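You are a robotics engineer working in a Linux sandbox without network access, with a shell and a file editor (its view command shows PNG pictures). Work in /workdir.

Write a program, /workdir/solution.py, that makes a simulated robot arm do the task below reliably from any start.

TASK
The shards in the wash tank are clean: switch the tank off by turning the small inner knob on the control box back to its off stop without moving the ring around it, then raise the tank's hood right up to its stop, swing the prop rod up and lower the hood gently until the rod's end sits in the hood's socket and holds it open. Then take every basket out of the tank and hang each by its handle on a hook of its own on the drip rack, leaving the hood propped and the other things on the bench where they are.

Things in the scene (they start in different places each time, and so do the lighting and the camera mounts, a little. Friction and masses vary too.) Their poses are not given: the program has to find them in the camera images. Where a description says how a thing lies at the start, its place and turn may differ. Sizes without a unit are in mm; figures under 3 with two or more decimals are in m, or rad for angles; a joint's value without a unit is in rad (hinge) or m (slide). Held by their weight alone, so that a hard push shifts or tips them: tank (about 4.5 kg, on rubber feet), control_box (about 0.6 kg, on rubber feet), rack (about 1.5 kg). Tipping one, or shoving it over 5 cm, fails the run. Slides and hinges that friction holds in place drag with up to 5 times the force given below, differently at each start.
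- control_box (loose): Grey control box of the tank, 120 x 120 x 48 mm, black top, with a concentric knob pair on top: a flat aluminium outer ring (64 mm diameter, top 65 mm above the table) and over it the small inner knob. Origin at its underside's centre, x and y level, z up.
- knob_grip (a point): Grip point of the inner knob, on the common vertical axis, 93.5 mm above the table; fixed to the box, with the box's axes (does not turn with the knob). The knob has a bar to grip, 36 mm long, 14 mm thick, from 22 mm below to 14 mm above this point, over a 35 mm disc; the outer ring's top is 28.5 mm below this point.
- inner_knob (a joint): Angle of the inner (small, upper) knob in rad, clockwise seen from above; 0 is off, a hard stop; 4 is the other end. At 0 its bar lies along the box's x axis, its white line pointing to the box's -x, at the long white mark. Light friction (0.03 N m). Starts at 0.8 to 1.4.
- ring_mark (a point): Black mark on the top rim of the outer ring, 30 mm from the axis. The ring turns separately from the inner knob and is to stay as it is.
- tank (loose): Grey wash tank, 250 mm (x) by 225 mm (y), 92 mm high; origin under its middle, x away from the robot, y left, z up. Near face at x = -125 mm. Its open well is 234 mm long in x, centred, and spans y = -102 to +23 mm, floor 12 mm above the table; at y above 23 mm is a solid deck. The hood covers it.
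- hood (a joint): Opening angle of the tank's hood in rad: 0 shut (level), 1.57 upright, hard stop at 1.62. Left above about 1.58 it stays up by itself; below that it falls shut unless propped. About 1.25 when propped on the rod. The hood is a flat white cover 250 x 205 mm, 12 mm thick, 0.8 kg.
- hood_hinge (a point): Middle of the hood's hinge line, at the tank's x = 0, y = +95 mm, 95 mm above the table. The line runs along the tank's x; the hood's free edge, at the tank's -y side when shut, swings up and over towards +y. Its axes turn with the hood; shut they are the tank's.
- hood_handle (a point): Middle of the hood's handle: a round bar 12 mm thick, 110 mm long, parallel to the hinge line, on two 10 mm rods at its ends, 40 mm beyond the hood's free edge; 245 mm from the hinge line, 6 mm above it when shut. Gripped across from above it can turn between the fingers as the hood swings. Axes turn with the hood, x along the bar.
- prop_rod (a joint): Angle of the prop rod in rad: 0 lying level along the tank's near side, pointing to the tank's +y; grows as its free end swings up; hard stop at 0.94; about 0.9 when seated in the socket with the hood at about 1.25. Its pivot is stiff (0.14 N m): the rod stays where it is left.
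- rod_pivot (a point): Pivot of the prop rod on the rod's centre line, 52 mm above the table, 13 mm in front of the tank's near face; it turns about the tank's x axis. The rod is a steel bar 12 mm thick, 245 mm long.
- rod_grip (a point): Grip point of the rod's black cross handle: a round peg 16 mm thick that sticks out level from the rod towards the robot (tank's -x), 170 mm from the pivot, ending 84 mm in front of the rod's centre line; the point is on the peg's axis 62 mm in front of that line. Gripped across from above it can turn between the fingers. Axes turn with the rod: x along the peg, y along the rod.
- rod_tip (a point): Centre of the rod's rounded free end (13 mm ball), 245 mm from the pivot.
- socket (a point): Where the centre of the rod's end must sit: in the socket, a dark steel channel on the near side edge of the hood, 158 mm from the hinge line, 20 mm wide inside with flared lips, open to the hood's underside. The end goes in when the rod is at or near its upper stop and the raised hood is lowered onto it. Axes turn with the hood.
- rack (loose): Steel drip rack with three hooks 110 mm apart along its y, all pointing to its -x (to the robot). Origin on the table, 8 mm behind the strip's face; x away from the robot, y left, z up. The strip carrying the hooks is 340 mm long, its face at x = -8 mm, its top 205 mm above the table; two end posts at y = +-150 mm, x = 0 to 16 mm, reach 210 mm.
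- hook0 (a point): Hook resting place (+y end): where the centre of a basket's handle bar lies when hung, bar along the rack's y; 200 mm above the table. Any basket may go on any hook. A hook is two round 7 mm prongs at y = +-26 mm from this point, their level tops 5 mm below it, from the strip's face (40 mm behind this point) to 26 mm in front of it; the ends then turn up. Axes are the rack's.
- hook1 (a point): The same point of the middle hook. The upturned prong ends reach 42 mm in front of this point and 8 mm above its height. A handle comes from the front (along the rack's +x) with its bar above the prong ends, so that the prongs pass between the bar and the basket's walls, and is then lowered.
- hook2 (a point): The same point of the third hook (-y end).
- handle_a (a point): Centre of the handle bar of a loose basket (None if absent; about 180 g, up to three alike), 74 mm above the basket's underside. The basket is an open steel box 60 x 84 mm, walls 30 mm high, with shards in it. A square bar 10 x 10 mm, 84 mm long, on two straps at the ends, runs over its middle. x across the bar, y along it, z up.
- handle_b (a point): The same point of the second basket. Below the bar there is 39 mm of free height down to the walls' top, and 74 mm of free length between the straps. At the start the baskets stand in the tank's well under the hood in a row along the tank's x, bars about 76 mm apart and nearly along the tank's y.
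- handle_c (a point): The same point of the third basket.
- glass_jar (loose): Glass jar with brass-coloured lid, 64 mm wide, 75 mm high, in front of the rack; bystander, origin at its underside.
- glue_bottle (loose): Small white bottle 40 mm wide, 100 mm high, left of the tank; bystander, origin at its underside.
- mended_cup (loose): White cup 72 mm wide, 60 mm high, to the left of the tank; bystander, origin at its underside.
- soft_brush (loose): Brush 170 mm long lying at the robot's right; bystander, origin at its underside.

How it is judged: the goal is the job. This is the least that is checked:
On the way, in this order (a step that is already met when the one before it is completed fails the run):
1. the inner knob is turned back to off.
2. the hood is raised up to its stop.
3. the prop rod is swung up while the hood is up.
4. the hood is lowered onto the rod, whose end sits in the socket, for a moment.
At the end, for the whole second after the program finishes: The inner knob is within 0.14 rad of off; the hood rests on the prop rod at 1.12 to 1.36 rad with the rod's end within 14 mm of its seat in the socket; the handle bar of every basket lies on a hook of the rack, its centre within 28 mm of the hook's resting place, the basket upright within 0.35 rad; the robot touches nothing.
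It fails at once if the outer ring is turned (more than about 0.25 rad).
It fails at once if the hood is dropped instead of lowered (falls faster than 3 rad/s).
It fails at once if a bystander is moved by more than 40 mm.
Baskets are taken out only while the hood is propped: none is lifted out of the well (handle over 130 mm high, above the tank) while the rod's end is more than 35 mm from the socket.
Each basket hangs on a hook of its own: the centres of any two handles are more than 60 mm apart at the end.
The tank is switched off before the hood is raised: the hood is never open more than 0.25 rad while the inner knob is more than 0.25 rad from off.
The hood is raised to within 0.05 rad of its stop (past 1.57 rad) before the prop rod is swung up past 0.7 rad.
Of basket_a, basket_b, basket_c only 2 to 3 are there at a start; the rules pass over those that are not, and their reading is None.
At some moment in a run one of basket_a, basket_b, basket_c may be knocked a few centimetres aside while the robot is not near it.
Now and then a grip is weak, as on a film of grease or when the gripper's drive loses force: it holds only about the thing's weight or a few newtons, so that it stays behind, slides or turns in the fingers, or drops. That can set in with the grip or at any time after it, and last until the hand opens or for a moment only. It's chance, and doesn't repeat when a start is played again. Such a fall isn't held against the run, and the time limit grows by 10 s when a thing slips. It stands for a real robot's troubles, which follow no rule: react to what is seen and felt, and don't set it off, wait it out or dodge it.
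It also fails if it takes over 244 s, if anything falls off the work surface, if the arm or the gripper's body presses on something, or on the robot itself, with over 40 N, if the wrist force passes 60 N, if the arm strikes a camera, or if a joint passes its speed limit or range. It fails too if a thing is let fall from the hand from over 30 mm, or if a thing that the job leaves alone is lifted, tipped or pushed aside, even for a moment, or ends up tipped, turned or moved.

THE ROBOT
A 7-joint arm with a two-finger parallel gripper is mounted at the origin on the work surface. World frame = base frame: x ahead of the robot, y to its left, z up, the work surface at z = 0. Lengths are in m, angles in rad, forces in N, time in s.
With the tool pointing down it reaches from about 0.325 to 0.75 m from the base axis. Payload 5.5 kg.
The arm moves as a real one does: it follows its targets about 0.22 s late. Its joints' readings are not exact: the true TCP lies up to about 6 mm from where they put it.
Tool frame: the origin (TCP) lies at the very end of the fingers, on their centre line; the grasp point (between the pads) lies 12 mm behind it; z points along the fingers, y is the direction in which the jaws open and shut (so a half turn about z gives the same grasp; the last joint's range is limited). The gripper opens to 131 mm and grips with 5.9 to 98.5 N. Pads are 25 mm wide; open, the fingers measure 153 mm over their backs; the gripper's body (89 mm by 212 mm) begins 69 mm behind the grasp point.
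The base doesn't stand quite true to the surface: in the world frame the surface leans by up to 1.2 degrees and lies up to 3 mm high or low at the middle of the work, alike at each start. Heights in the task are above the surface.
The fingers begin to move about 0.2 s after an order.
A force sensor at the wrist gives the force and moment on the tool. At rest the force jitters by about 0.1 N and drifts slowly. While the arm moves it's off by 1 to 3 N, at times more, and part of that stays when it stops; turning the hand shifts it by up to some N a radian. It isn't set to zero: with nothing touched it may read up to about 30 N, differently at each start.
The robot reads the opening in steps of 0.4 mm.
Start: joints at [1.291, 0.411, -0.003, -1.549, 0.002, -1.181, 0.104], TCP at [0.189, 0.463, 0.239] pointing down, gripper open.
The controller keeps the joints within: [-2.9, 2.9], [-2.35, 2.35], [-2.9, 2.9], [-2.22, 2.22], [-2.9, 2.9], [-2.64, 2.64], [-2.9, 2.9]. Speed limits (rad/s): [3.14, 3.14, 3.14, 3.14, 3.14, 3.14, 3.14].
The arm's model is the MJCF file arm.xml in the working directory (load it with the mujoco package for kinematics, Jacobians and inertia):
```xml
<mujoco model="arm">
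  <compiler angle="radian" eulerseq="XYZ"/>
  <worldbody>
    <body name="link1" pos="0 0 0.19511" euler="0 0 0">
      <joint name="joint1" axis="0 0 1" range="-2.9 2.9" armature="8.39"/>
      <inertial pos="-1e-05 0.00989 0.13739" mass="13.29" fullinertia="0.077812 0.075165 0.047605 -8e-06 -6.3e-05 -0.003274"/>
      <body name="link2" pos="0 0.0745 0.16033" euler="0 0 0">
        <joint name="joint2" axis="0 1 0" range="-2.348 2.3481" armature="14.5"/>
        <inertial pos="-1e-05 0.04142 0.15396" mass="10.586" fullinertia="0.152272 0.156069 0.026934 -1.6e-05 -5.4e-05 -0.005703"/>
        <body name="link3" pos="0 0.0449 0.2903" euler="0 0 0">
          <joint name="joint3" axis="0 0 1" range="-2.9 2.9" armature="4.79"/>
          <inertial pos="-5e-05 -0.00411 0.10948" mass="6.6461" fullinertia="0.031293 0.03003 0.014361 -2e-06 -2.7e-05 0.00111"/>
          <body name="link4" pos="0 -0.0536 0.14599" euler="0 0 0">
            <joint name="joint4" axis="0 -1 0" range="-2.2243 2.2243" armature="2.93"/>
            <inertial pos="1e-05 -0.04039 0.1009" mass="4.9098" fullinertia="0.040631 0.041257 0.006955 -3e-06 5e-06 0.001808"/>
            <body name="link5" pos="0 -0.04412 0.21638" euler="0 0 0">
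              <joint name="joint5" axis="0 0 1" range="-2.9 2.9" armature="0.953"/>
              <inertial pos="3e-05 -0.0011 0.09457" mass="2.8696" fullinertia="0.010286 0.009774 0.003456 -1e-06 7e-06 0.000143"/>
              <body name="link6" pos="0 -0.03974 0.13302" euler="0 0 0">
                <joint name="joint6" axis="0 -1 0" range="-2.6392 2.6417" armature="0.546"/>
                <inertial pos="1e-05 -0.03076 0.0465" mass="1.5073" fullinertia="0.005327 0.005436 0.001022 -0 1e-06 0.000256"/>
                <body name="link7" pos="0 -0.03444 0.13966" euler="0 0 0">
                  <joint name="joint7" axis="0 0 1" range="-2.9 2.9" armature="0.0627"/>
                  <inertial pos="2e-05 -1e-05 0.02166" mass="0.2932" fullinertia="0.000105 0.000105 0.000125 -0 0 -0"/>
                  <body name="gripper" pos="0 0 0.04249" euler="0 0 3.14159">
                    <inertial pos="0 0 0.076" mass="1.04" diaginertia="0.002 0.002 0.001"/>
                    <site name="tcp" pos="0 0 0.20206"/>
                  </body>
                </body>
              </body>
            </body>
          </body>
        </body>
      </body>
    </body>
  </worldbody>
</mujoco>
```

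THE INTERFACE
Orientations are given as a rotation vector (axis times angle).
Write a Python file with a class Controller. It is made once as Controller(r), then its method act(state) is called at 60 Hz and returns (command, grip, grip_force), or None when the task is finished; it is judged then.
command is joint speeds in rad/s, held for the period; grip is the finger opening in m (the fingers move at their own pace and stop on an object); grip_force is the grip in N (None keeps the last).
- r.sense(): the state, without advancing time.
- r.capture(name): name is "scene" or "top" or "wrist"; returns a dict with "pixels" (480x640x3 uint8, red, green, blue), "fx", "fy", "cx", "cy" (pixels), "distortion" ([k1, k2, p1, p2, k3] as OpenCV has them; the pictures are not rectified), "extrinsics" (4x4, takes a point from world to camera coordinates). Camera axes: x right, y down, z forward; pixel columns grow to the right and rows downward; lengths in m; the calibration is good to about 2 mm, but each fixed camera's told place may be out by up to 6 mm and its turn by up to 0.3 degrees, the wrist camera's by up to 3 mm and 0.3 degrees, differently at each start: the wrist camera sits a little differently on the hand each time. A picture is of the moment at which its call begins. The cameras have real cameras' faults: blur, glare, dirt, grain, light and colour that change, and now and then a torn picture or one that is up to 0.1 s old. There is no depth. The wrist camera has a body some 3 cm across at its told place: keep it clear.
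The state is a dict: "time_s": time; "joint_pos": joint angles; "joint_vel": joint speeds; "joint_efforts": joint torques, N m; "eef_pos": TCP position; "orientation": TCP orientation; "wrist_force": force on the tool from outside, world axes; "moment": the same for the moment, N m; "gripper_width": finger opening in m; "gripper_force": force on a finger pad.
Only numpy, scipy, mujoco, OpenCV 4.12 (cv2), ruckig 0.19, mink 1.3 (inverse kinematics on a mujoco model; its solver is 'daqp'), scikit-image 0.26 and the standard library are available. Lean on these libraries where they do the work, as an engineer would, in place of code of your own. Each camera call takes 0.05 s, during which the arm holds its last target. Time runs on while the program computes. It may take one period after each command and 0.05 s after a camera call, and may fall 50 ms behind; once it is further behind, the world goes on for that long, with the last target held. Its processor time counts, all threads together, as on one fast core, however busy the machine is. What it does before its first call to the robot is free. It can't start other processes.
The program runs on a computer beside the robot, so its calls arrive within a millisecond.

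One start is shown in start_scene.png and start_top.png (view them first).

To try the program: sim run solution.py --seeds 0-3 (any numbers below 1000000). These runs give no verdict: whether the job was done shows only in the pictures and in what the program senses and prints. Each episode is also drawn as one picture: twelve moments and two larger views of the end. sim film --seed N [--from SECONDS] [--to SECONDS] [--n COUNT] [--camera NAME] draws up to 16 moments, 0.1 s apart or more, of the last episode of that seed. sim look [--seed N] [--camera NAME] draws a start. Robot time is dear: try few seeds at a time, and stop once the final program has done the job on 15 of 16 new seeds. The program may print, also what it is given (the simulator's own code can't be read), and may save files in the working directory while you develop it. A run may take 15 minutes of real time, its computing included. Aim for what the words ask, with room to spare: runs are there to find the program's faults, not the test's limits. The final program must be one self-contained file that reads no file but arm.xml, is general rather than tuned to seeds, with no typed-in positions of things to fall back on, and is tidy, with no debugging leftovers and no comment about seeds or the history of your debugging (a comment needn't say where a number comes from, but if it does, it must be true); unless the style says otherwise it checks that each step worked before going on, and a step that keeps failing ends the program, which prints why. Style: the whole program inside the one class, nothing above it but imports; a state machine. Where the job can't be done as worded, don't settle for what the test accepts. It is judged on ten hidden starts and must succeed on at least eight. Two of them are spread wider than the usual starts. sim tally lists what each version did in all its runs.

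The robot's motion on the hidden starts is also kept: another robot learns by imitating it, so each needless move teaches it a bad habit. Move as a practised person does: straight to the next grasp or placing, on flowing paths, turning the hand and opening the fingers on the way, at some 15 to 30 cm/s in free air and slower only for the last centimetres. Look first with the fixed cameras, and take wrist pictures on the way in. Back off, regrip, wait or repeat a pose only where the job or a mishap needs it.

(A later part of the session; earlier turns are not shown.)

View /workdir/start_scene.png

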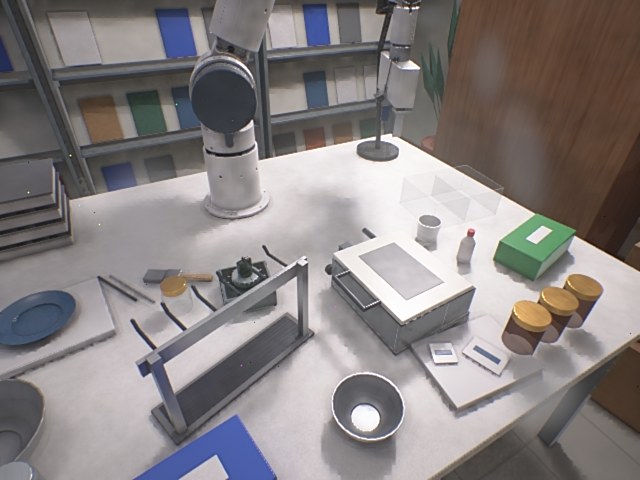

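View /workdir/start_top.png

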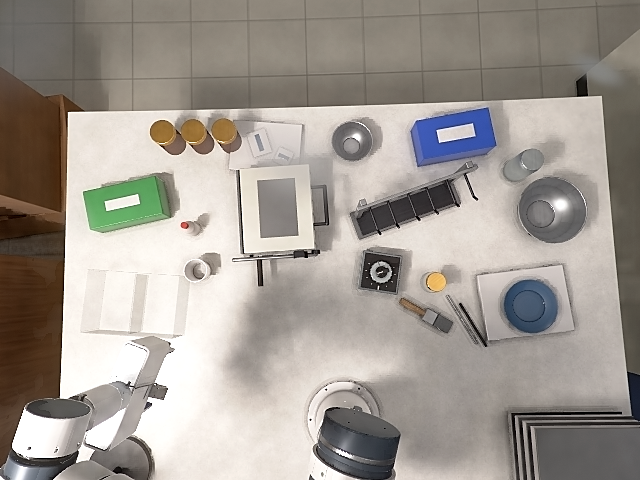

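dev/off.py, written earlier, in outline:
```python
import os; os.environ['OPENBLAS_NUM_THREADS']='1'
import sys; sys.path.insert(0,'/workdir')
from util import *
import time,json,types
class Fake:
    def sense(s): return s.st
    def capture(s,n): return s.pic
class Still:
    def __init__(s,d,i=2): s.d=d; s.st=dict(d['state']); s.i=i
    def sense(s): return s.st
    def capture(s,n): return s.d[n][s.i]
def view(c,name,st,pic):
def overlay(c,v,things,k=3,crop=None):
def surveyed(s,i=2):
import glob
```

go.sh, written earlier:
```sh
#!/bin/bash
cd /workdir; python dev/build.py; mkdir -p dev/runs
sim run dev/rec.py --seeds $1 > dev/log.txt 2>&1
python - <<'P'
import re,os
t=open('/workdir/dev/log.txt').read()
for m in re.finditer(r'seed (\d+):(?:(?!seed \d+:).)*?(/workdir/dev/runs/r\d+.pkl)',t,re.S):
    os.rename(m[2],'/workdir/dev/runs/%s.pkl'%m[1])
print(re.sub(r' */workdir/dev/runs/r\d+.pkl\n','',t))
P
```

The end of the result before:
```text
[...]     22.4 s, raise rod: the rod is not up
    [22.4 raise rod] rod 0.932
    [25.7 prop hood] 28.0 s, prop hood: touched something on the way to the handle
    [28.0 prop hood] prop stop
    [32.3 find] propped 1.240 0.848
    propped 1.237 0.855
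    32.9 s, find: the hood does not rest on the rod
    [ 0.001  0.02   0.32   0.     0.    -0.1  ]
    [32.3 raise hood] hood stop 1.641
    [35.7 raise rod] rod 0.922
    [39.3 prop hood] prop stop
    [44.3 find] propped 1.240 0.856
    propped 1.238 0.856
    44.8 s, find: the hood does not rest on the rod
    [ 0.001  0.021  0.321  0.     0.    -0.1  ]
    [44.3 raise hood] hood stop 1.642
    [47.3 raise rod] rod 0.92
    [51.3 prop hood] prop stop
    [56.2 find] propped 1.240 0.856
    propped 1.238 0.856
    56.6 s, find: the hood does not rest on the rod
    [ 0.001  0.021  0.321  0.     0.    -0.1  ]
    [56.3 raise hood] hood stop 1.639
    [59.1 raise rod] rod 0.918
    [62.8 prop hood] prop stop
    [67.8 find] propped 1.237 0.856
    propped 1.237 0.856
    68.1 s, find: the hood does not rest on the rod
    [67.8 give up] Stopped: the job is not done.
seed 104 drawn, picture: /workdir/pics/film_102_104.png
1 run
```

```bash
cd /workdir/dev && cat > t26.py <<'E'
from off import *
A,P=readrun(104); c=Controller(Fake()); ims=[]
for i,p in enumerate(P):
    if p[1]=='top': print(i,p[6],'%.1f'%p[2]['time_s'],p[4][c.joints('tank')],p[4][c.joints('hood')],p[4][c.joints('rod')],p[4][c.joints('scene')]*1e3,p[4][c.joints('top')]*1e3)
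i=[i for i,p in enumerate(P) if p[6]=='find' and p[1]=='top'][0]
for q in P[i-1:i+1]:
  for rod in (.915,.856):
    c.x=P[i+1][4].copy(); c.cov=P[i+1][5].astype(float); v=view(c,q[1],q[2],q[3]); c.assume('rod',rod,0); c.pose_model(c.x,v.state)
    u=c.project(v,(c.placement('tank')@[-.08,0,.17,1])[None,:3])[0].astype(int); cr=(u[0]-90,u[1]-75,u[0]+90,u[1]+75)
    ims.append(overlay(c,v,['rod','hood','tank'],5,cr))
    c.assume('rod',.915,.02); print(q[1],c.look(v,['rod']),c.x[c.joints('rod')])
save('dev/o.png',tile(ims,2))
E
python t26.py
```

View /workdir/dev/o.png

```text
2 survey 0.1 [0. 0. 0.] [0.] [0.] [0. 0. 0. 0. 0. 0.] [0. 0. 0. 0. 0. 0.]
3 survey 0.5 [0.572  0.262  0.3142] [0.] [0.] [0. 0. 0. 0. 0. 0.] [0. 0. 0. 0. 0. 0.]
21 raise hood 11.9 [0.5772 0.2626 0.3006] [0.] [0.] [-2.7677 -0.6516  1.4361  2.2331 -0.0964 -2.1344] [-0.5857  0.6212 -1.3799  2.4812  1.5393  2.9131]
23 raise hood 12.9 [0.5772 0.2626 0.3006] [0.] [0.] [-2.7677 -0.6516  1.4361  2.2331 -0.0964 -2.1344] [-0.5857  0.6212 -1.3799  2.4812  1.5393  2.9131]
28 raise hood 17.9 [0.5772 0.2626 0.3006] [-0.0027] [0.] [-2.7168 -0.6309  1.4218  2.2696 -0.1068 -2.1325] [-0.6032  0.6242 -1.3941  2.4887  1.5112  2.9172]
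37 raise rod 22.1 [0.5774 0.2625 0.3006] [-1.6234] [0.] [-2.6539 -0.5752  1.2485  2.2451 -0.0986 -2.1844] [-0.8378  0.6348 -1.4253  2.5967  1.6413  2.8903]
44 raise rod 25.5 [0.5773 0.2625 0.301 ] [-1.6214] [0.4453] [-2.6597 -0.5949  1.2917  2.292  -0.1021 -2.1444] [-0.9232  0.6461 -1.338   2.5394  1.7299  2.9011]
53 find 32.4 [0.5774 0.2625 0.3011] [-1.626] [0.9317] [-2.6659 -0.6826  1.1727  2.0364 -0.0304 -2.2306] [-0.9969  0.5761 -1.4377  2.5609  1.8057  2.7499]
55 find 32.8 [0.5775 0.2625 0.3011] [-1.2397] [0.8481] [-2.6704 -0.8587  0.9925  1.8658  0.0108 -2.3928] [-0.9958 -0.1035 -1.6737  2.1928  1.8631  2.5384]
58 raise hood 35.5 [0.5776 0.2625 0.3011] [-1.2362] [0.8555] [-2.722  -0.9213  0.8431  1.7251  0.1359 -2.541 ] [-1.2458 -0.4395 -1.8728  2.0149  2.0155  2.3637]
67 raise rod 39.1 [0.5777 0.2626 0.3012] [-1.6285] [0.8614] [-2.6174 -1.0857  0.5321  1.5825  0.1618 -2.6452] [-0.9182 -0.8779 -2.2371  1.8598  1.7749  2.1536]
75 find 44.3 [0.5778 0.2627 0.3012] [-1.6319] [0.9215] [-2.6289 -1.1678  0.2909  1.4271  0.331  -2.751 ] [-0.9278 -0.9175 -2.4658  1.9585  1.7519  2.0581]
77 find 44.7 [0.5779 0.2627 0.3012] [-1.24] [0.8556] [-2.6326 -1.3092  0.1875  1.2814  0.3541 -2.8384] [-0.7699 -1.4378 -2.6393  1.6162  1.6556  1.9154]
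80 raise hood 47.1 [0.5779 0.2627 0.3013] [-1.237] [0.8556] [-2.6714 -1.3796  0.1043  1.1735  0.4405 -2.9305] [-0.8535 -1.6708 -2.7485  1.4743  1.7377  1.8143]
89 raise rod 51.0 [0.5779 0.2628 0.3013] [-1.6295] [0.859] [-2.6895 -1.4628  0.0061  1.0624  0.5691 -3.0188] [-0.6298 -1.9358 -2.858   1.3425  1.5457  1.7442]
97 find 56.3 [0.578  0.2629 0.3012] [-1.6301] [0.92] [-2.667  -1.5065 -0.1534  0.9606  0.7219 -3.1331] [-0.6061 -1.9671 -3.02    1.4427  1.4537  1.6825]
99 find 56.5 [0.5781 0.2629 0.3012] [-1.24] [0.8561] [-2.6762 -1.5745 -0.2076  0.8825  0.7512 -3.1891] [-0.5705 -2.2417 -3.1146  1.2552  1.4378  1.6017]
102 raise hood 58.9 [0.5781 0.2629 0.3012] [-1.2368] [0.8561] [-2.7087 -1.6275 -0.2564  0.7982  0.8244 -3.2569] [-0.6298 -2.3971 -3.1897  1.1526  1.4888  1.5327]
111 raise rod 62.6 [0.5781 0.263  0.3011] [-1.6307] [0.859] [-2.7384 -1.6369 -0.3182  0.7616  0.9591 -3.3396] [-0.5245 -2.5106 -3.2707  1.103   1.3609  1.4983]
119 find 67.8 [0.5782 0.2631 0.3009] [-1.6319] [0.9182] [-2.7474 -1.6847 -0.4411  0.6707  1.092  -3.3968] [-0.5134 -2.5162 -3.3876  1.1905  1.3074  1.4869]
121 find 68.0 [0.5782 0.2631 0.3009] [-1.2373] [0.8557] [-2.7592 -1.7104 -0.4792  0.6269  1.1192 -3.4239] [-0.5075 -2.666  -3.4706  1.0922  1.2965  1.4371]
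scene {'rod': np.float64(0.2962962962962963)} [0.915]
scene {'rod': np.float64(0.2962962962962963)} [0.915]
top {'rod': np.float64(0.4230769230769231)} [0.864]
top {'rod': np.float64(0.4230769230769231)} [0.864]
```

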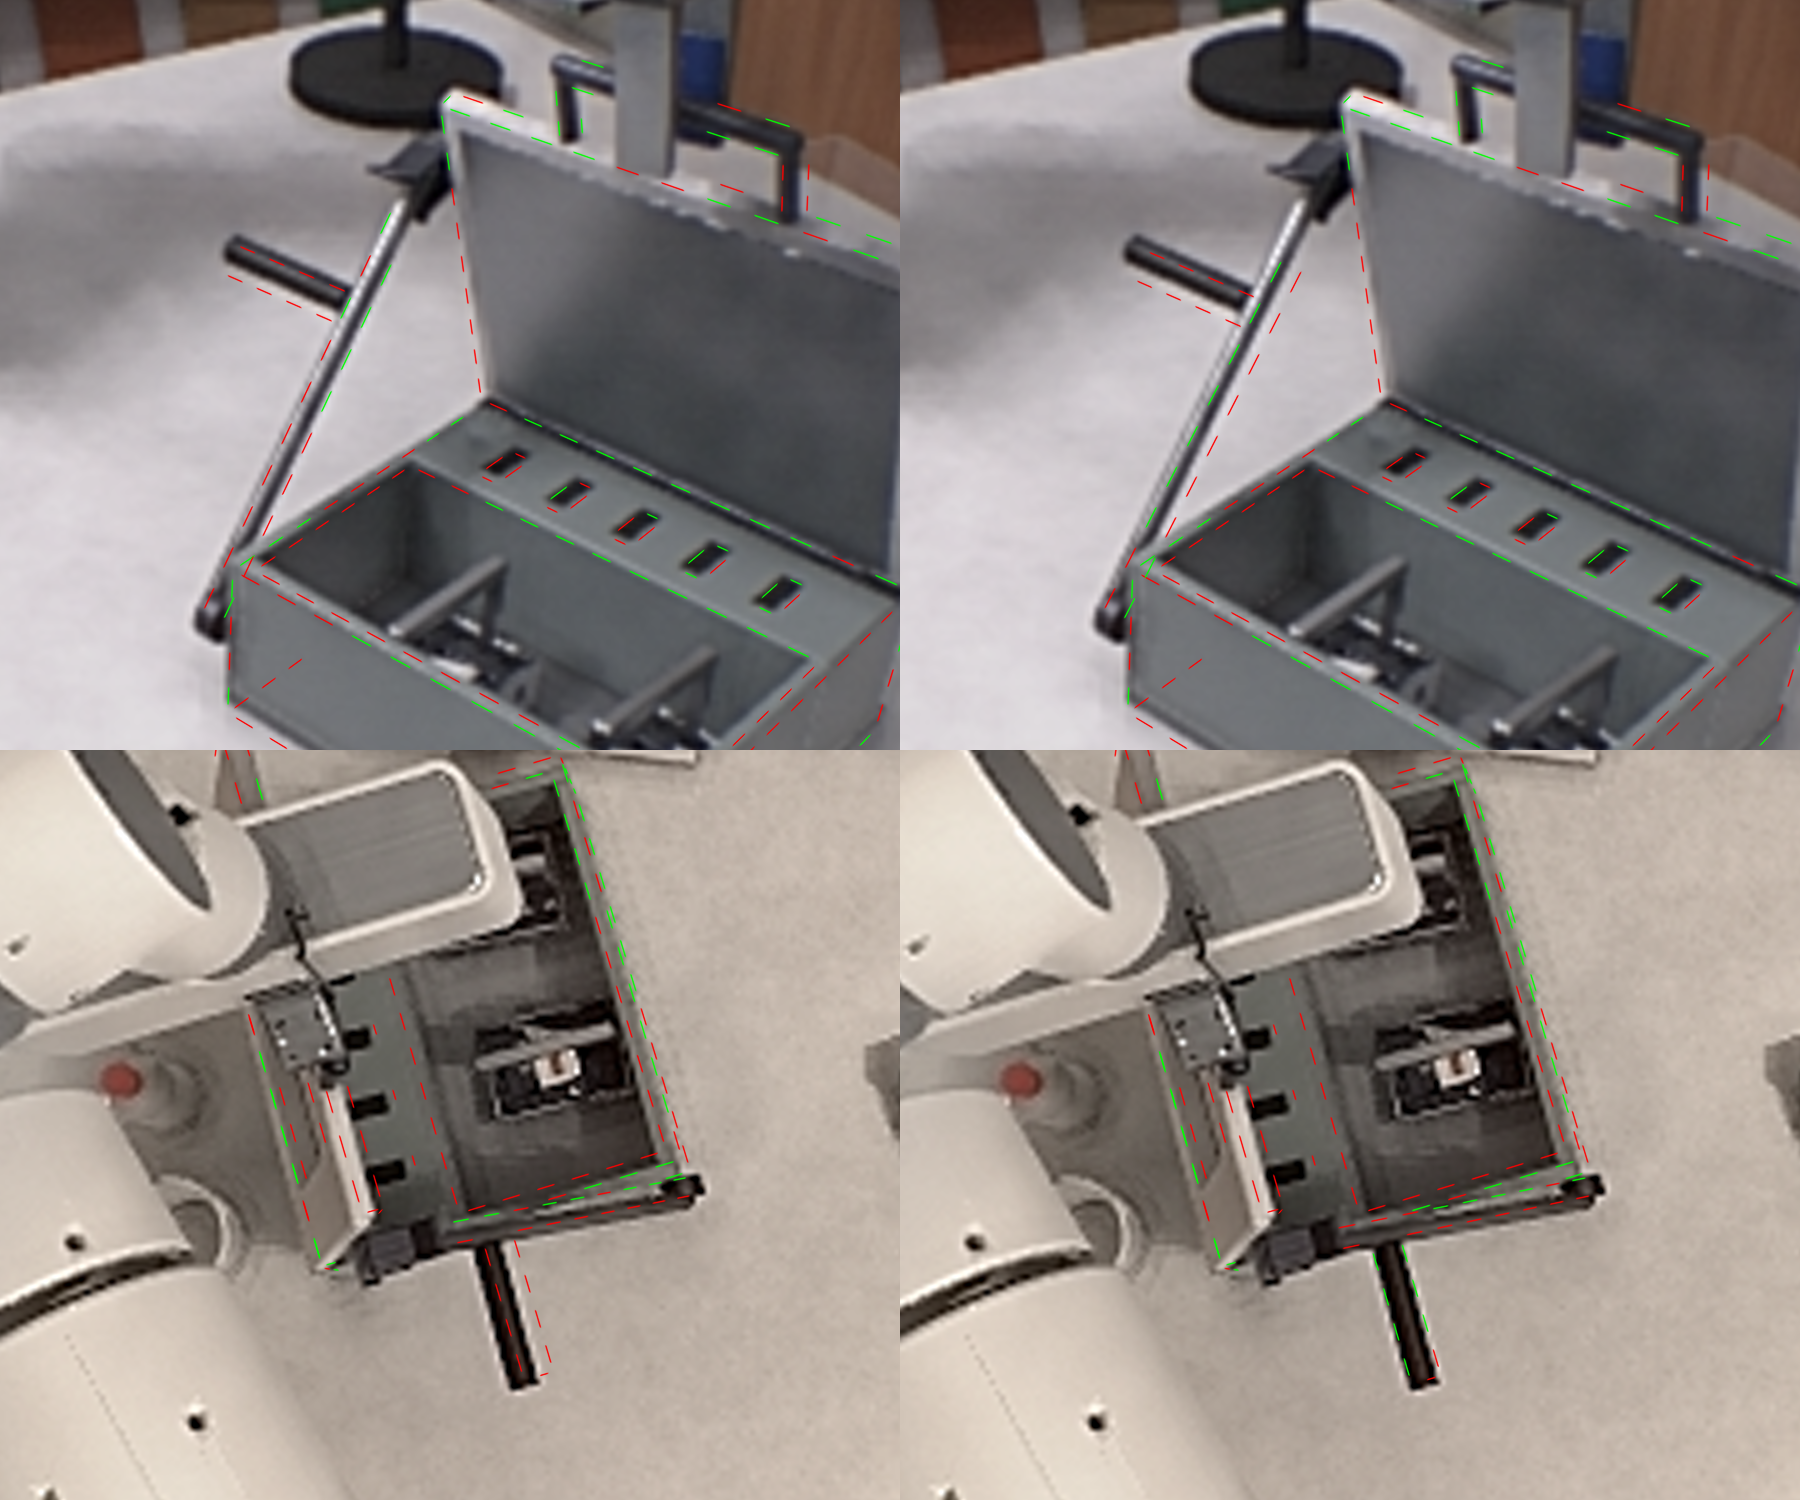

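```bash
cd /workdir/dev && cat -n src.py | sed -n 1,460p
```

```bash
cd /workdir/dev && cat -n src.py | sed -n 461,900p
```

```bash
cd /workdir/dev && cat -n src.py | sed -n 901,1330p
```

```bash
cd /workdir/dev && cat rec.py go.sh plot.py t22.py; ls runs/104 | head -50; cat runs/104/*.txt | tail -80
```

```text
     1	from collections import Counter, deque
     2	from itertools import cycle, product
     3	from types import SimpleNamespace
     4	
     5	import cv2
     6	import mink
     7	import mujoco
     8	import numpy as np
     9	from scipy.interpolate import BSpline
    10	from scipy.linalg import block_diag, eigh
    11	from scipy.ndimage import gaussian_filter, maximum_filter1d, uniform_filter1d
    12	from scipy.spatial.transform import Rotation
    13	
    14	
    15	class Controller:
    16	    """Switches the wash tank off, props its hood open and hangs its baskets on the drip rack.
    17	
    18	    A state machine whose states are generators of joint speeds; each returns the next state.
    19	    A Kalman filter fits the edges of a model of the scene to the camera pictures, so that the
    20	    things and the hand are placed in one frame. Stops and seats are found by feel.
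    21	
    22	    A pose is (x, y, z, yaw, roll, pitch) of the grasp point, or of the basket in the hand, in
    23	    the frame of the thing being handled. With all angles zero the fingers point down and the
    24	    jaws move along y; pitch turns about the jaws' axis.
    25	    """
    26	
    27	    PERIOD = 1 / 60
    28	    START = 1.291, 0.411, -0.003, -1.549, 0.002, -1.181, 0.104
    29	    TRIES = 4                         # failures of one kind in one state that end the program
    30	    BENCH = 0.0006, -0.0085, 0.0013   # height and lean of the surface, fitted to camera pictures
    31	    PARKED = -5.0                     # height at which absent things are kept in the model
    32	    SCAN = 14                         # pixels searched to each side of an edge
    33	    SEEN = 0.3                        # least share of a thing's edges for a sighting
    34	    ROOM = 0.02                       # clearance beyond which more is of no use
    35	    BASKETS = "basket0", "basket1", "basket2"
    36	    FEWEST = 2                        # baskets that there are at least
    37	    HOOKS = (-0.048, 0.11, 0.2), (-0.048, 0.0, 0.2), (-0.048, -0.11, 0.2)
    38	    HOOD_STOP, HOOD_PROPPED = 1.62, 1.24
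    39	    ROD_UP = 0.915                    # just short of the rod's stop, in line with the socket
    40	    FIXED = "scene", "top"            # the fixed cameras
    41	    WELL_YAWS = np.linspace(-0.42, 0.42, 15)
    42	    UP = np.array([0, 0, 1, 0, 0, 0])
    43	    IN_HAND = np.array([[0, 1, 0], [1, 0, 0], [0, 0, -1]])   # axes of a basket held square, in the tool's
    44	
    45	    def __init__(self, robot):
    46	        cv2.setNumThreads(1)
    47	        self.robot = robot
    48	        self.build_model()
    49	        arm = mujoco.MjModel.from_xml_path("arm.xml")
    50	        self.arm = mink.Configuration(arm)
    51	        self.tcp_task = mink.FrameTask("tcp", "site", position_cost=1.0, orientation_cost=0.3)
    52	        self.elbow_task = mink.PostureTask(arm, cost=[0, 0, 0.01, 0, 0, 0, 0])
    53	        self.elbow_task.set_target(np.zeros(7))
    54	        self.arm_limits = [mink.ConfigurationLimit(arm, min_distance_from_limits=0.03)]
    55	        self.opening, self.squeeze = 0.131, 15.0
    56	        self.failures = Counter()
    57	        self.eyes = ["scene"]     # cameras used on the way
    58	        self.views = []           # latest pictures
    59	        self.found = Counter()    # share of each thing's edges in the latest picture taken on the way
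    60	        self.basket = None        # basket being fetched or carried
    61	        self.in_well = []         # baskets last seen in the well
    62	        self.hung = {}            # hook -> basket
    63	        self.count = 0            # baskets known to exist
    64	        self.fall = None          # where a basket left the hand, until it is gripped again
    65	        self.anchor("bench")
    66	        self.forces = deque(maxlen=3)
    67	        self.machine = self.run()
    68	
    69	    def act(self, state):
    70	        self.state = state
    71	        self.forces.append(state["wrist_force"])
    72	        self.force = np.mean(self.forces, axis=0)
    73	        speeds = next(self.machine, None)
    74	        return None if speeds is None else (speeds, self.opening, self.squeeze)
    75	
    76	    def run(self):
    77	        states = {"survey": self.survey, "switch off": self.switch_off, "raise hood": self.raise_hood,
    78	                  "raise rod": self.raise_rod, "prop hood": self.prop_hood, "find": self.find,
    79	                  "step aside": self.step_aside, "pick": self.pick, "hang": self.hang, "check": self.check}
    80	        # The arm rests a little off its first target, which the commands are added to.
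    81	        rest = self.state["joint_pos"]
    82	        self.target = np.array(self.START) if np.allclose(rest, self.START, atol=0.02) else rest
    83	        self.step = "survey"
    84	        while self.step in states:
    85	            self.step = yield from states[self.step]()
    86	        yield from self.wait(0.3)
    87	        print("The job is done." if self.step == "done" else "Stopped: the job is not done.")
    88	
    89	    def failed(self, reason, then):
    90	        """Count a failure of the present state; returns the state to go on with."""
    91	        self.failures[self.step, reason] += 1
    92	        print(f"{self.state['time_s']:.1f} s, {self.step}: {reason}")
    93	        return then if self.failures[self.step, reason] < self.TRIES else "give up"
    94	
    95	    # ------------------------------------------------------------------ scene model
    96	
    97	    def build_model(self):
    98	        """Build one MuJoCo model of arm, cameras and things (sizes in mm).
    99	
   100	        Each unknown is a joint of it, so qpos is the state of the Kalman filter; for the
   101	        arm's joints the state is the error of their readings.
   102	        """
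   103	        spec = mujoco.MjSpec.from_file("arm.xml")
   104	        spec.compiler.boundmass = spec.compiler.boundinertia = 1e-6
   105	        spread = {f"joint{i}": 0.0025 for i in range(1, 8)}
   106	        pieces = []
   107	        eye = np.eye(3)
   108	
   109	        def body(name, parent, pos=(0, 0, 0), quat=(1, 0, 0, 0), **joints):
   110	            """Body with slides (x, y, z) and hinges (rx, ry, rz), each given with its uncertainty."""
   111	            new = spec.body(parent).add_body(name=name, pos=np.divide(pos, 1000), quat=quat)
   112	            for key, sigma in joints.items():
   113	                kind = mujoco.mjtJoint.mjJNT_HINGE if key[0] == "r" else mujoco.mjtJoint.mjJNT_SLIDE
   114	                new.add_joint(name=f"{name}.{key}", type=kind, axis=eye["xyz".index(key[-1])])
   115	                spread[f"{name}.{key}"] = sigma
   116	
   117	        def edge(name, a, b, out=(0, 0, 0), radius=0, sign=0):
   118	            """Visible edge; sign is +1 if it is brighter towards out, -1 if darker, 0 if either."""
   119	            count = max(1, round(np.linalg.norm(np.subtract(b, a)) / 22))
   120	            half = np.subtract(b, a) / (2 * count)
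   121	            for i in range(count):
   122	                pieces.append((name, np.r_[a + (2 * i + 1) * half, 0.8 * half, radius] / 1000, out, sign))
   123	
   124	        def patch(name, xs, ys, z, sign):
   125	            for i, side in enumerate((-1, 1)):
   126	                edge(name, (xs[i], ys[0], z), (xs[i], ys[1], z), (side, 0, 0), sign=sign)
   127	                edge(name, (xs[0], ys[i], z), (xs[1], ys[i], z), (0, side, 0), sign=sign)
   128	
   129	        def circle(name, radius, z, sign):
   130	            for angle in np.arange(12) * np.pi / 6:
   131	                out = np.array([np.cos(angle), np.sin(angle), 0])
   132	                middle, along = radius * out + z * eye[2], 0.2 * radius * np.cross(eye[2], out)
   133	                edge(name, middle - along, middle + along, out, sign=sign)
   134	
   135	        def geom(name, **shape):
   136	            part = name.split("/")[0]
   137	            ghost = part in ("ghost", "load")
   138	            thing = part in ("tank", "hood", "rod", "box", "knob", "rack", "bench") or "basket" in part
   139	            spec.body(name).add_geom(contype=int(ghost), conaffinity=int(thing), margin=self.ROOM * ghost,
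   140	                                     group=0 if thing else 2 if ghost else 1, **shape)
   141	
   142	        def block(name, *spans, edges="xyz", solid=True):
   143	            spans = np.array(spans, float)
   144	            if name.startswith(("ghost", "load")):
   145	                # As a mesh: MuJoCo's box-to-box test is unreliable at a distance.
   146	                mesh = spec.add_mesh(name=str(len(spec.meshes)), uservert=np.ravel(list(product(*spans))) / 1000)
   147	                geom(name, type=mujoco.mjtGeom.mjGEOM_MESH, meshname=mesh.name)
   148	            elif solid:
   149	                geom(name, type=mujoco.mjtGeom.mjGEOM_BOX, pos=spans.mean(1) / 1000,
   150	                     size=np.ptp(spans, axis=1) / 2000)
   151	            for axis in map("xyz".index, edges):
   152	                u, v = (axis + 1) % 3, (axis + 2) % 3
   153	                for i, j in product((0, 1), repeat=2):
   154	                    corner = spans[u, i] * eye[u] + spans[v, j] * eye[v]
   155	                    edge(name, corner + spans[axis, 0] * eye[axis], corner + spans[axis, 1] * eye[axis],
   156	                         (2 * i - 1) * eye[u] + (2 * j - 1) * eye[v])
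   157	
   158	        def bar(name, a, b, radius, edges=True):
   159	            geom(name, type=mujoco.mjtGeom.mjGEOM_CYLINDER, fromto=np.r_[a, b] / 1000, size=(radius / 1000, 0, 0))
   160	            for side in (-1, 1) if edges else ():
   161	                edge(name, a, b, radius=side * radius)
   162	
   163	        def basket(name, edges=True):
   164	            block(name, (-4.3, 4.3), (-42, 42), (-4.3, 4.3), edges="xy" * edges)
   165	            block(name, (-30, 30), (-41.5, 41.5), (-73.5, -44), edges="xyz" * edges)
   166	            for side in (-1, 1):
   167	                block(name, (-5, 5), sorted((38 * side, 41 * side)), (-44, -5), edges="z" * edges)
   168	            if edges:
   169	                patch(name, (-27, 27), (-38.4, 38.4), -43.7, 1)
   170	                # The dark squares in the long walls.
   171	                for x, y, side in product((-30.4, 30.4), (-27.75, -9.25, 9.25, 27.75), (-1, 1)):
   172	                    edge(name, (x, y + 4.5 * side, -62), (x, y + 4.5 * side, -54), (0, side, 0), sign=1)
   173	                    edge(name, (x, y - 4, 5 * side - 58), (x, y + 4, 5 * side - 58), (0, 0, side), sign=1)
   174	
   175	        mount = dict(x=0.003, y=0.003, z=0.003, rx=0.003, ry=0.003, rz=0.003)
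   176	        level = dict(x=0.004, y=0.004, rz=0.03)
   177	        free = dict(x=0, y=0, z=0, rz=0, ry=0, rx=0)
   178	        body("top", "world", **mount)
   179	        body("scene", "world", **mount)
   180	        body("wrist", "gripper", **dict(mount, x=0.0015, y=0.0015, z=0.0015))
   181	
   182	        # The arm's links only serve to tell what they hide.
   183	        bar("world", (0, 0, 0), (0, 0, 280), 85, edges=False)
   184	        for name, a, b, radius in (
   185	                ("link1", (0, -120, 160), (0, 190, 160), 90), ("link2", (0, 45, 0), (0, 45, 290), 75),
   186	                ("link3", (0, 0, 0), (0, 0, 146), 70), ("link3", (0, 105, 146), (0, -150, 146), 70),
   187	                ("link4", (0, -44, 0), (0, -44, 216), 62), ("link5", (0, 0, 0), (0, 0, 133), 55),
   188	                ("link5", (0, 90, 133), (0, -115, 133), 56), ("link6", (0, -34, 0), (0, -34, 50), 38)):
   189	            bar(name, a, b, radius, edges=False)
   190	
   191	        body("hand", "gripper", (0, 0, 202.06))
   192	        block("hand", (-28, 28), (-95, 95), (-202, -97.5), edges="y")
   193	        block("hand", (-20, 20), (-103, 103), (-202, -97.5), edges="x")
   194	        for x, y in product((-20, 20), (-95, 95)):
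   195	            bar("hand", (x, y, -195), (x, y, -100), 8)
   196	        patch("hand", (-24, 24), (-99.5, 99.5), -202.8, 0)
   197	        bar("hand", (0, 0, -228), (0, 0, -204), 28.5)
   198	        bar("hand", (0, 0, -330), (0, 0, -245), 32.5)
   199	        block("hand", (-61, -28), (-16, 16), (-120, -90), edges="")
   200	        for name, side in (("hand/left", 1), ("hand/right", -1)):
   201	            body(name, "hand", y=0)
   202	            block(name, (-12, 12), sorted((0, 5 * side)), (-81, 0), edges="")
   203	            block(name, (-12, 12), sorted((0, 8 * side)), (-81, -40), edges="")
   204	            edge(name, (-11, 0, 0), (11, 0, 0), (0, -side, 1))
   205	            edge(name, (-11, 6.5 * side, 0), (11, 6.5 * side, 0), (0, side, 1))
   206	            for x in (-12.5, 12.5):
   207	                edge(name, (x, 0, -38), (x, 0, 0), (np.sign(x), -side, 0))
   208	                edge(name, (x, 12 * side, -70), (x, 6.5 * side, 0), (np.sign(x), side, 0))
   209	            block(name, (-26, 26), sorted((0, 40 * side)), (-96, -81), edges="")
   210	        in_hand = dict(free, pos=(0, 0, -12), quat=(0, 1, 1, 0))
   211	        body("held", "hand", **in_hand)
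   212	        basket("held")
   213	
   214	        # The ghost is a slightly fat copy of the hand, its camera and its load, placed at will to test clearance.
   215	        body("ghost", "world", **free)
   216	        block("ghost", (-30, 30), (-106, 106), (-203, -94), edges="")
   217	        block("ghost", (-62, -28), (-25, 25), (-135, -85), edges="")
   218	        bar("ghost", (0, 0, -340), (0, 0, -200), 38, edges=False)
   219	        bar("ghost", (0, 0, -450), (0, 0, -330), 70, edges=False)
   220	        geom("ghost", type=mujoco.mjtGeom.mjGEOM_SPHERE, pos=(0.0725, -0.022, -0.1814), size=(0.026, 0, 0))
   221	        for name, side in (("ghost/left", 1), ("ghost/right", -1)):
   222	            body(name, "ghost", y=0)
   223	            block(name, (-12.5, 12.5), sorted((0, 10 * side)), (-81, 0), edges="")
   224	        block("ghost", (-28, 28), (-64, 64), (-96, -81), edges="")
   225	        body("load", "ghost", **in_hand)
   226	        basket("load", edges=False)
   227	
   228	        body("bench", "world", z=0.001, rx=0.001, ry=0.001)
   229	        block("bench", (100, 1000), (-800, 800), (-50, -1), edges="")
   230	
   231	        body("tank", "bench", **level)
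   232	        block("tank", (-124.5, 124.5), (-109.5, 107), (0, 92), solid=False)
   233	        for xs, ys, top in (((-124, -117), (-109, 23), 91), ((117, 124), (-109, 23), 91),
   234	                            ((-124, 124), (-109, -102), 91), ((-124, 124), (23, 106), 91),
   235	                            ((-124, 124), (-109, 106), 12)):
   236	            block("tank", xs, ys, (-2, top), edges="")
   237	        patch("tank", (-117, 117), (-102, 23), 91.5, 0)
   238	        for x in np.arange(-2, 3) * 40:
   239	            patch("tank", (x - 6, x + 6), (39.5, 69.5), 92.3, 1)
   240	        body("hood", "tank", (0, 95, 95), rx=0)
   241	        block("hood", (-124, 124), (-204.5, -1), (1, 11.3))
   242	        patch("hood", (-85, 85), (-160, -50), 12.3, 1)
   243	        bar("hood", (-55, -245, 6), (55, -245, 6), 6)
   244	        for x in (-55, 55):
   245	            bar("hood", (x, -239, 6), (x, -205, 6), 5)
   246	        block("hood", (-150, -125), (-178, -138), (-22, 14), edges="")
   247	        body("rod", "tank", (-138, -110, 52), rx=0)
   248	        bar("rod", (0, 0, 0), (0, 250, 0), 5.5)
   249	        bar("rod", (-84, 170, 0), (-6, 170, 0), 8)
   250	        edge("rod", (-84, 164, 4), (-84, 176, 4), (-1, 0, 0.5))
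   251	
   252	        body("box", "bench", **level)
   253	        block("box", (-59, 59), (-59, 59), (1.5, 46))
   254	        patch("box", (-53, 53), (-53, 53), 48.6, 1)
   255	        bar("box", (0, 0, 48), (0, 0, 64.5), 29, edges=False)
   256	        circle("box", 31.5, 65, -1)
   257	        body("knob", "box", rz=0)
   258	        bar("knob", (0, 0, 65), (0, 0, 69), 15, edges=False)
   259	        circle("knob", 17, 69, 1)
   260	        block("knob", (-18, 18), (-7, 7), (71.5, 107.5))
   261	
   262	        body("rack", "bench", **level)
   263	        block("rack", (-65, 25), (-170, 170), (1, 8.5), edges="xy")
   264	        patch("rack", (-56.5, 13.5), (-158, 158), 9, 0)
   265	        block("rack", (-8, 0), (-170, 170), (175, 205))
   266	        for y in (-150, 150):
   267	            block("rack", (0, 16), (y - 8, y + 8), (8, 210))
   268	        for hook, side in product(self.HOOKS, (-26, 26)):
   269	            y = 1000 * hook[1] + side
   270	            bar("rack", (-8, y, 191.5), (-74, y, 191.5), 3.5)
   271	            bar("rack", (-74, y, 191.5), (-91, y, 208.5), 3.5)
   272	
   273	        for name in self.BASKETS:
   274	            body(name, "bench", **free)
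   275	            basket(name)
   276	
   277	        self.model = spec.compile()
   278	        self.data = mujoco.MjData(self.model)
   279	        self.index = {name: self.model.joint(name).id for name in spread}
   280	        self.x = np.zeros(self.model.nq)
   281	        self.cov = np.diag([spread[self.model.joint(i).name] ** 2 for i in range(self.model.nq)])
   282	        self.x[self.joints("bench")] = self.BENCH
   283	        for name in (*self.BASKETS, "held"):
   284	            self.park(name)
   285	        names, shapes, outs, signs = map(np.array, zip(*pieces))
   286	        self.edges = SimpleNamespace(
   287	            body=np.array([self.model.body(name).id for name in names]),
   288	            thing=np.array([name.split("/")[0] for name in names]),
   289	            centre=shapes[:, :3], half=shapes[:, 3:6], radius=shapes[:, 6], out=outs, sign=signs)
   290	
   291	    def joints(self, name):
   292	        """Indices of a body's joints in the state."""
   293	        body = self.model.body(name)
   294	        return body.jntadr[0] + np.arange(body.jntnum[0])
   295	
   296	    def assume(self, name, values, sigmas):
   297	        """Forget what is known of a body's joints and start from a new guess."""
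   298	        ids = self.joints(name)
   299	        self.x[ids] = values
   300	        self.cov[ids, :] = self.cov[:, ids] = 0
   301	        self.cov[ids, ids] = np.square(sigmas)
   302	
   303	    def park(self, name):
   304	        """Take a basket out of the scene."""
   305	        self.assume(name, (0, 0, self.PARKED, 0, 0, 0), 0)
   306	
   307	    def standing(self, frame, x, y, z, yaw):
   308	        """Joint values of a basket that stands upright at a place in a frame."""
   309	        origin = np.zeros(3) if frame == "bench" else self.x[self.joints(frame)]
   310	        return np.r_[Rotation.from_euler("z", origin[2]).apply((x, y, z)) + (*origin[:2], 0), origin[2] + yaw, 0, 0]
   311	
   312	    def pose_model(self, x, state):
   313	        """Put the model in the state x, with the arm and fingers as they read."""
   314	        qpos = self.data.qpos
   315	        qpos[:] = x
   316	        qpos[:7] += state["joint_pos"]
   317	        qpos[self.index["hand/left.y"]] = state["gripper_width"] / 2
   318	        qpos[self.index["hand/right.y"]] = -state["gripper_width"] / 2
   319	        mujoco.mj_kinematics(self.model, self.data)
   320	        mujoco.mj_comPos(self.model, self.data)
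   321	
   322	    def placement(self, name):
   323	        """World transform of a body of the posed model."""
   324	        body = self.data.body(name)
   325	        return self.transform(body.xmat.reshape(3, 3), body.xpos)
   326	
   327	    @staticmethod
   328	    def transform(rotation, position):
   329	        matrix = np.eye(4)
   330	        matrix[:3, :3], matrix[:3, 3] = rotation, position
   331	        return matrix
   332	
   333	    # ------------------------------------------------------------------ seeing
   334	
   335	    def shoot(self, camera):
   336	        """Take a picture; None if it is the wrist camera's and too dark to use."""
   337	        state = self.robot.sense()
   338	        picture = self.robot.capture(camera)
   339	        self.state = self.robot.sense()
   340	        pixels, mount = picture["pixels"], np.linalg.inv(picture["extrinsics"])
   341	        focal, centre = np.array([picture["fx"], picture["fy"]]), np.array([picture["cx"], picture["cy"]])
   342	        bright = float(np.percentile(pixels[:320:8, ::8].mean(2), 90))
   343	        if camera == "wrist":
   344	            if bright < 20:
   345	                return None
   346	            # Halved, so that a pixel covers about as much as in the fixed cameras.
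   347	            pixels = cv2.resize(pixels, (320, 240), interpolation=cv2.INTER_AREA)
   348	            focal, centre = focal / 2, centre / 2 - 0.25
   349	            tool = self.transform(Rotation.from_rotvec(state["orientation"]).as_matrix(), state["eef_pos"])
   350	            mount = np.linalg.inv(tool) @ mount
   351	            mount[:3, 3] += self.model.site("tcp").pos
   352	        self.model.body(camera).pos = mount[:3, 3]
   353	        self.model.body(camera).quat = Rotation.from_matrix(mount[:3, :3]).as_quat(scalar_first=True)
   354	        grey = cv2.cvtColor(pixels, cv2.COLOR_RGB2GRAY).astype(np.float32) / max(bright, 1)
   355	        return SimpleNamespace(camera=camera, state=state, pixels=pixels, grey=cv2.GaussianBlur(grey, (0, 0), 0.6),
   356	                               focal=focal, centre=centre, distortion=picture["distortion"])
   357	
   358	    def project(self, view, points):
   359	        """Pixels of world points, for the posed model."""
   360	        camera = self.placement(view.camera)
   361	        local = (points - camera[:3, 3]) @ camera[:3, :3]
   362	        flat = np.clip(local[..., :2] / np.maximum(local[..., 2:], 1e-3), -1.1, 1.1)
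   363	        r2 = np.sum(flat ** 2, -1, keepdims=True)
   364	        k1, k2, _, _, k3 = view.distortion
   365	        return flat * (1 + r2 * (k1 + r2 * (k2 + r2 * k3))) * view.focal + view.centre
   366	
   367	    def plane(self, frame, xs, ys, z):
   368	        """World points of a level grid in a frame of the posed model."""
   369	        base = self.placement(frame)
   370	        return np.stack(np.meshgrid(xs, ys, z, indexing="ij"), -1)[:, :, 0] @ base[:3, :3].T + base[:3, 3]
   371	
   372	    def sample(self, view, image, points):
   373	        """Values of one of a view's images at a grid of world points."""
   374	        pixels = self.project(view, points).astype(np.float32)
   375	        return cv2.remap(image, pixels, None, cv2.INTER_LINEAR, borderMode=cv2.BORDER_REPLICATE)
   376	
   377	    def in_sight(self, eye, points, arm=True):
   378	        """Which points are hidden from the eye neither by the things nor, if asked, by the arm."""
   379	        rays = points - eye
   380	        length = np.linalg.norm(rays, axis=1)
   381	        hit, distance = np.zeros(len(rays), np.int32), np.zeros(len(rays))
   382	        mujoco.mj_multiRay(self.model, self.data, eye.copy(), (rays / length[:, None]).ravel(),
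   383	                           np.array([1, arm, 0, 0, 0, 0], np.uint8), True, -1, hit, distance, None, len(rays), 3.0)
   384	        return (hit < 0) | (distance > length - 0.0003)
   385	
   386	    def outline(self, things, eye, arm=True):
   387	        """The edge pieces of some things that can be seen from a point, in the world."""
   388	        edges = self.edges
   389	        ids = np.flatnonzero(np.isin(edges.thing, things))
   390	        turn = self.data.xmat[edges.body[ids]].reshape(-1, 3, 3)
   391	        centre, half, out = (np.einsum("nij,nj->ni", turn, v[ids]) for v in (edges.centre, edges.half, edges.out))
   392	        centre += self.data.xpos[edges.body[ids]]
   393	        sideways = np.cross(half, centre - eye)
   394	        sideways /= np.linalg.norm(sideways, axis=1, keepdims=True) + 1e-12
   395	        radius = edges.radius[ids, None]
   396	        centre += radius * sideways
   397	        out += np.sign(radius) * sideways
   398	        ends = np.concatenate([centre + 0.0006 * out + end * half for end in (-1, 1)])
   399	        free = self.in_sight(eye, ends, arm).reshape(2, -1).all(0)
   400	        return ids[free], centre[free], half[free], out[free]
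   401	
   402	    def jacobian(self, bodies, points):
   403	        """Motion of points fixed to bodies per unit of each joint: (n, 3, joints)."""
   404	        result = np.zeros((len(points), 3, self.model.nv))
   405	        shift, spin = np.zeros((2, 3, self.model.nv))
   406	        for body in np.unique(bodies):
   407	            mujoco.mj_jacBody(self.model, self.data, shift, spin, body)
   408	            arms = points[bodies == body] - self.data.xpos[body]
   409	            result[bodies == body] = shift - np.cross(arms[:, None], np.eye(3)).transpose(0, 2, 1) @ spin
   410	        return result
   411	
   412	    def measure(self, view, things):
   413	        """Edge strength across each visible edge piece, and how the state moves the piece."""
   414	        self.pose_model(self.x, view.state)
   415	        camera = self.placement(view.camera)
   416	        ids, centre, half, out = self.outline(things, camera[:3, 3])
   417	        pixel = self.project(view, centre)
   418	        along = self.project(view, centre + half) - pixel
   419	        size = np.linalg.norm(along, axis=1)
   420	        depth = (centre - camera[:3, 3]) @ camera[:3, 2]
   421	        inside = np.all((pixel > 6) & (pixel + 6 < view.grey.shape[::-1]), axis=1)
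   422	        keep = (size > 0.7) & (depth > 0.05) & inside
   423	        ids, centre, out, pixel, along, size = (v[keep] for v in (ids, centre, out, pixel, along, size))
   424	        if len(ids) == 0:
   425	            return None
   426	        normal = along[:, ::-1] * (1, -1) / size[:, None]
   427	        outward = np.sum(normal * (self.project(view, centre + 0.001 * out) - pixel), axis=1)
   428	        normal *= np.where(outward < 0, -1, 1)[:, None]
   429	        slope = np.einsum("nk,nik->ni", normal,
   430	                          self.project(view, centre[:, None] + 1e-4 * np.eye(3)) - pixel[:, None]) / 1e-4
   431	        on_camera = np.full(len(ids), self.model.body(view.camera).id)
   432	        rows = np.einsum("ni,nij->nj", slope,
   433	                         self.jacobian(self.edges.body[ids], centre) - self.jacobian(on_camera, centre))
   434	        offsets = np.arange(-2 * self.SCAN - 1, 2 * self.SCAN + 2) / 2
   435	        grid = (pixel[:, None, None] + np.linspace(-1, 1, 5)[:, None, None] * along[:, None, None]
   436	                + offsets[:, None] * normal[:, None, None]).astype(np.float32)
   437	        profile = cv2.remap(view.grey, grid.reshape(-1, len(offsets), 2), None, cv2.INTER_LINEAR,
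   438	                            borderMode=cv2.BORDER_REPLICATE).reshape(len(ids), 5, -1).mean(1)
   439	        gradient = profile[:, 2:] - profile[:, :-2]
   440	        halo = 0.3 * maximum_filter1d(np.abs(gradient), 13, axis=1)
   441	        sign = self.edges.sign[ids, None]
   442	        strength = np.maximum(np.where(sign == 0, np.abs(gradient), sign * gradient) - halo, 0)
   443	        strength /= 0.3 + uniform_filter1d(profile[:, 1:-1], 13, axis=1)
   444	        return SimpleNamespace(ids=ids, rows=rows, normal=normal, pixel=pixel, along=along, strength=strength)
   445	
   446	    def look(self, view, things):
   447	        """Kalman update from one picture. Returns the share of each thing's edges that was found."""
   448	        found = {}
   449	        seen = self.measure(view, things)
   450	        if not seen:
   451	            return found
   452	        self.cov[:7, :7] += np.eye(7) * 0.0003 ** 2
   453	        # Three unknowns belong to the picture alone: its age and a small shift each way.
   454	        count = self.model.nq
   455	        rows = np.c_[seen.rows, seen.rows[:, :7] @ view.state["joint_vel"], seen.normal]
   456	        cov = block_diag(self.cov, 0.03 ** 2, 0.2 ** 2, 0.2 ** 2)
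   457	        change = np.zeros(count + 3)
   458	        for thing in things:
   459	            mine = self.edges.thing[seen.ids] == thing
   460	            if mine.sum() < 6:
```

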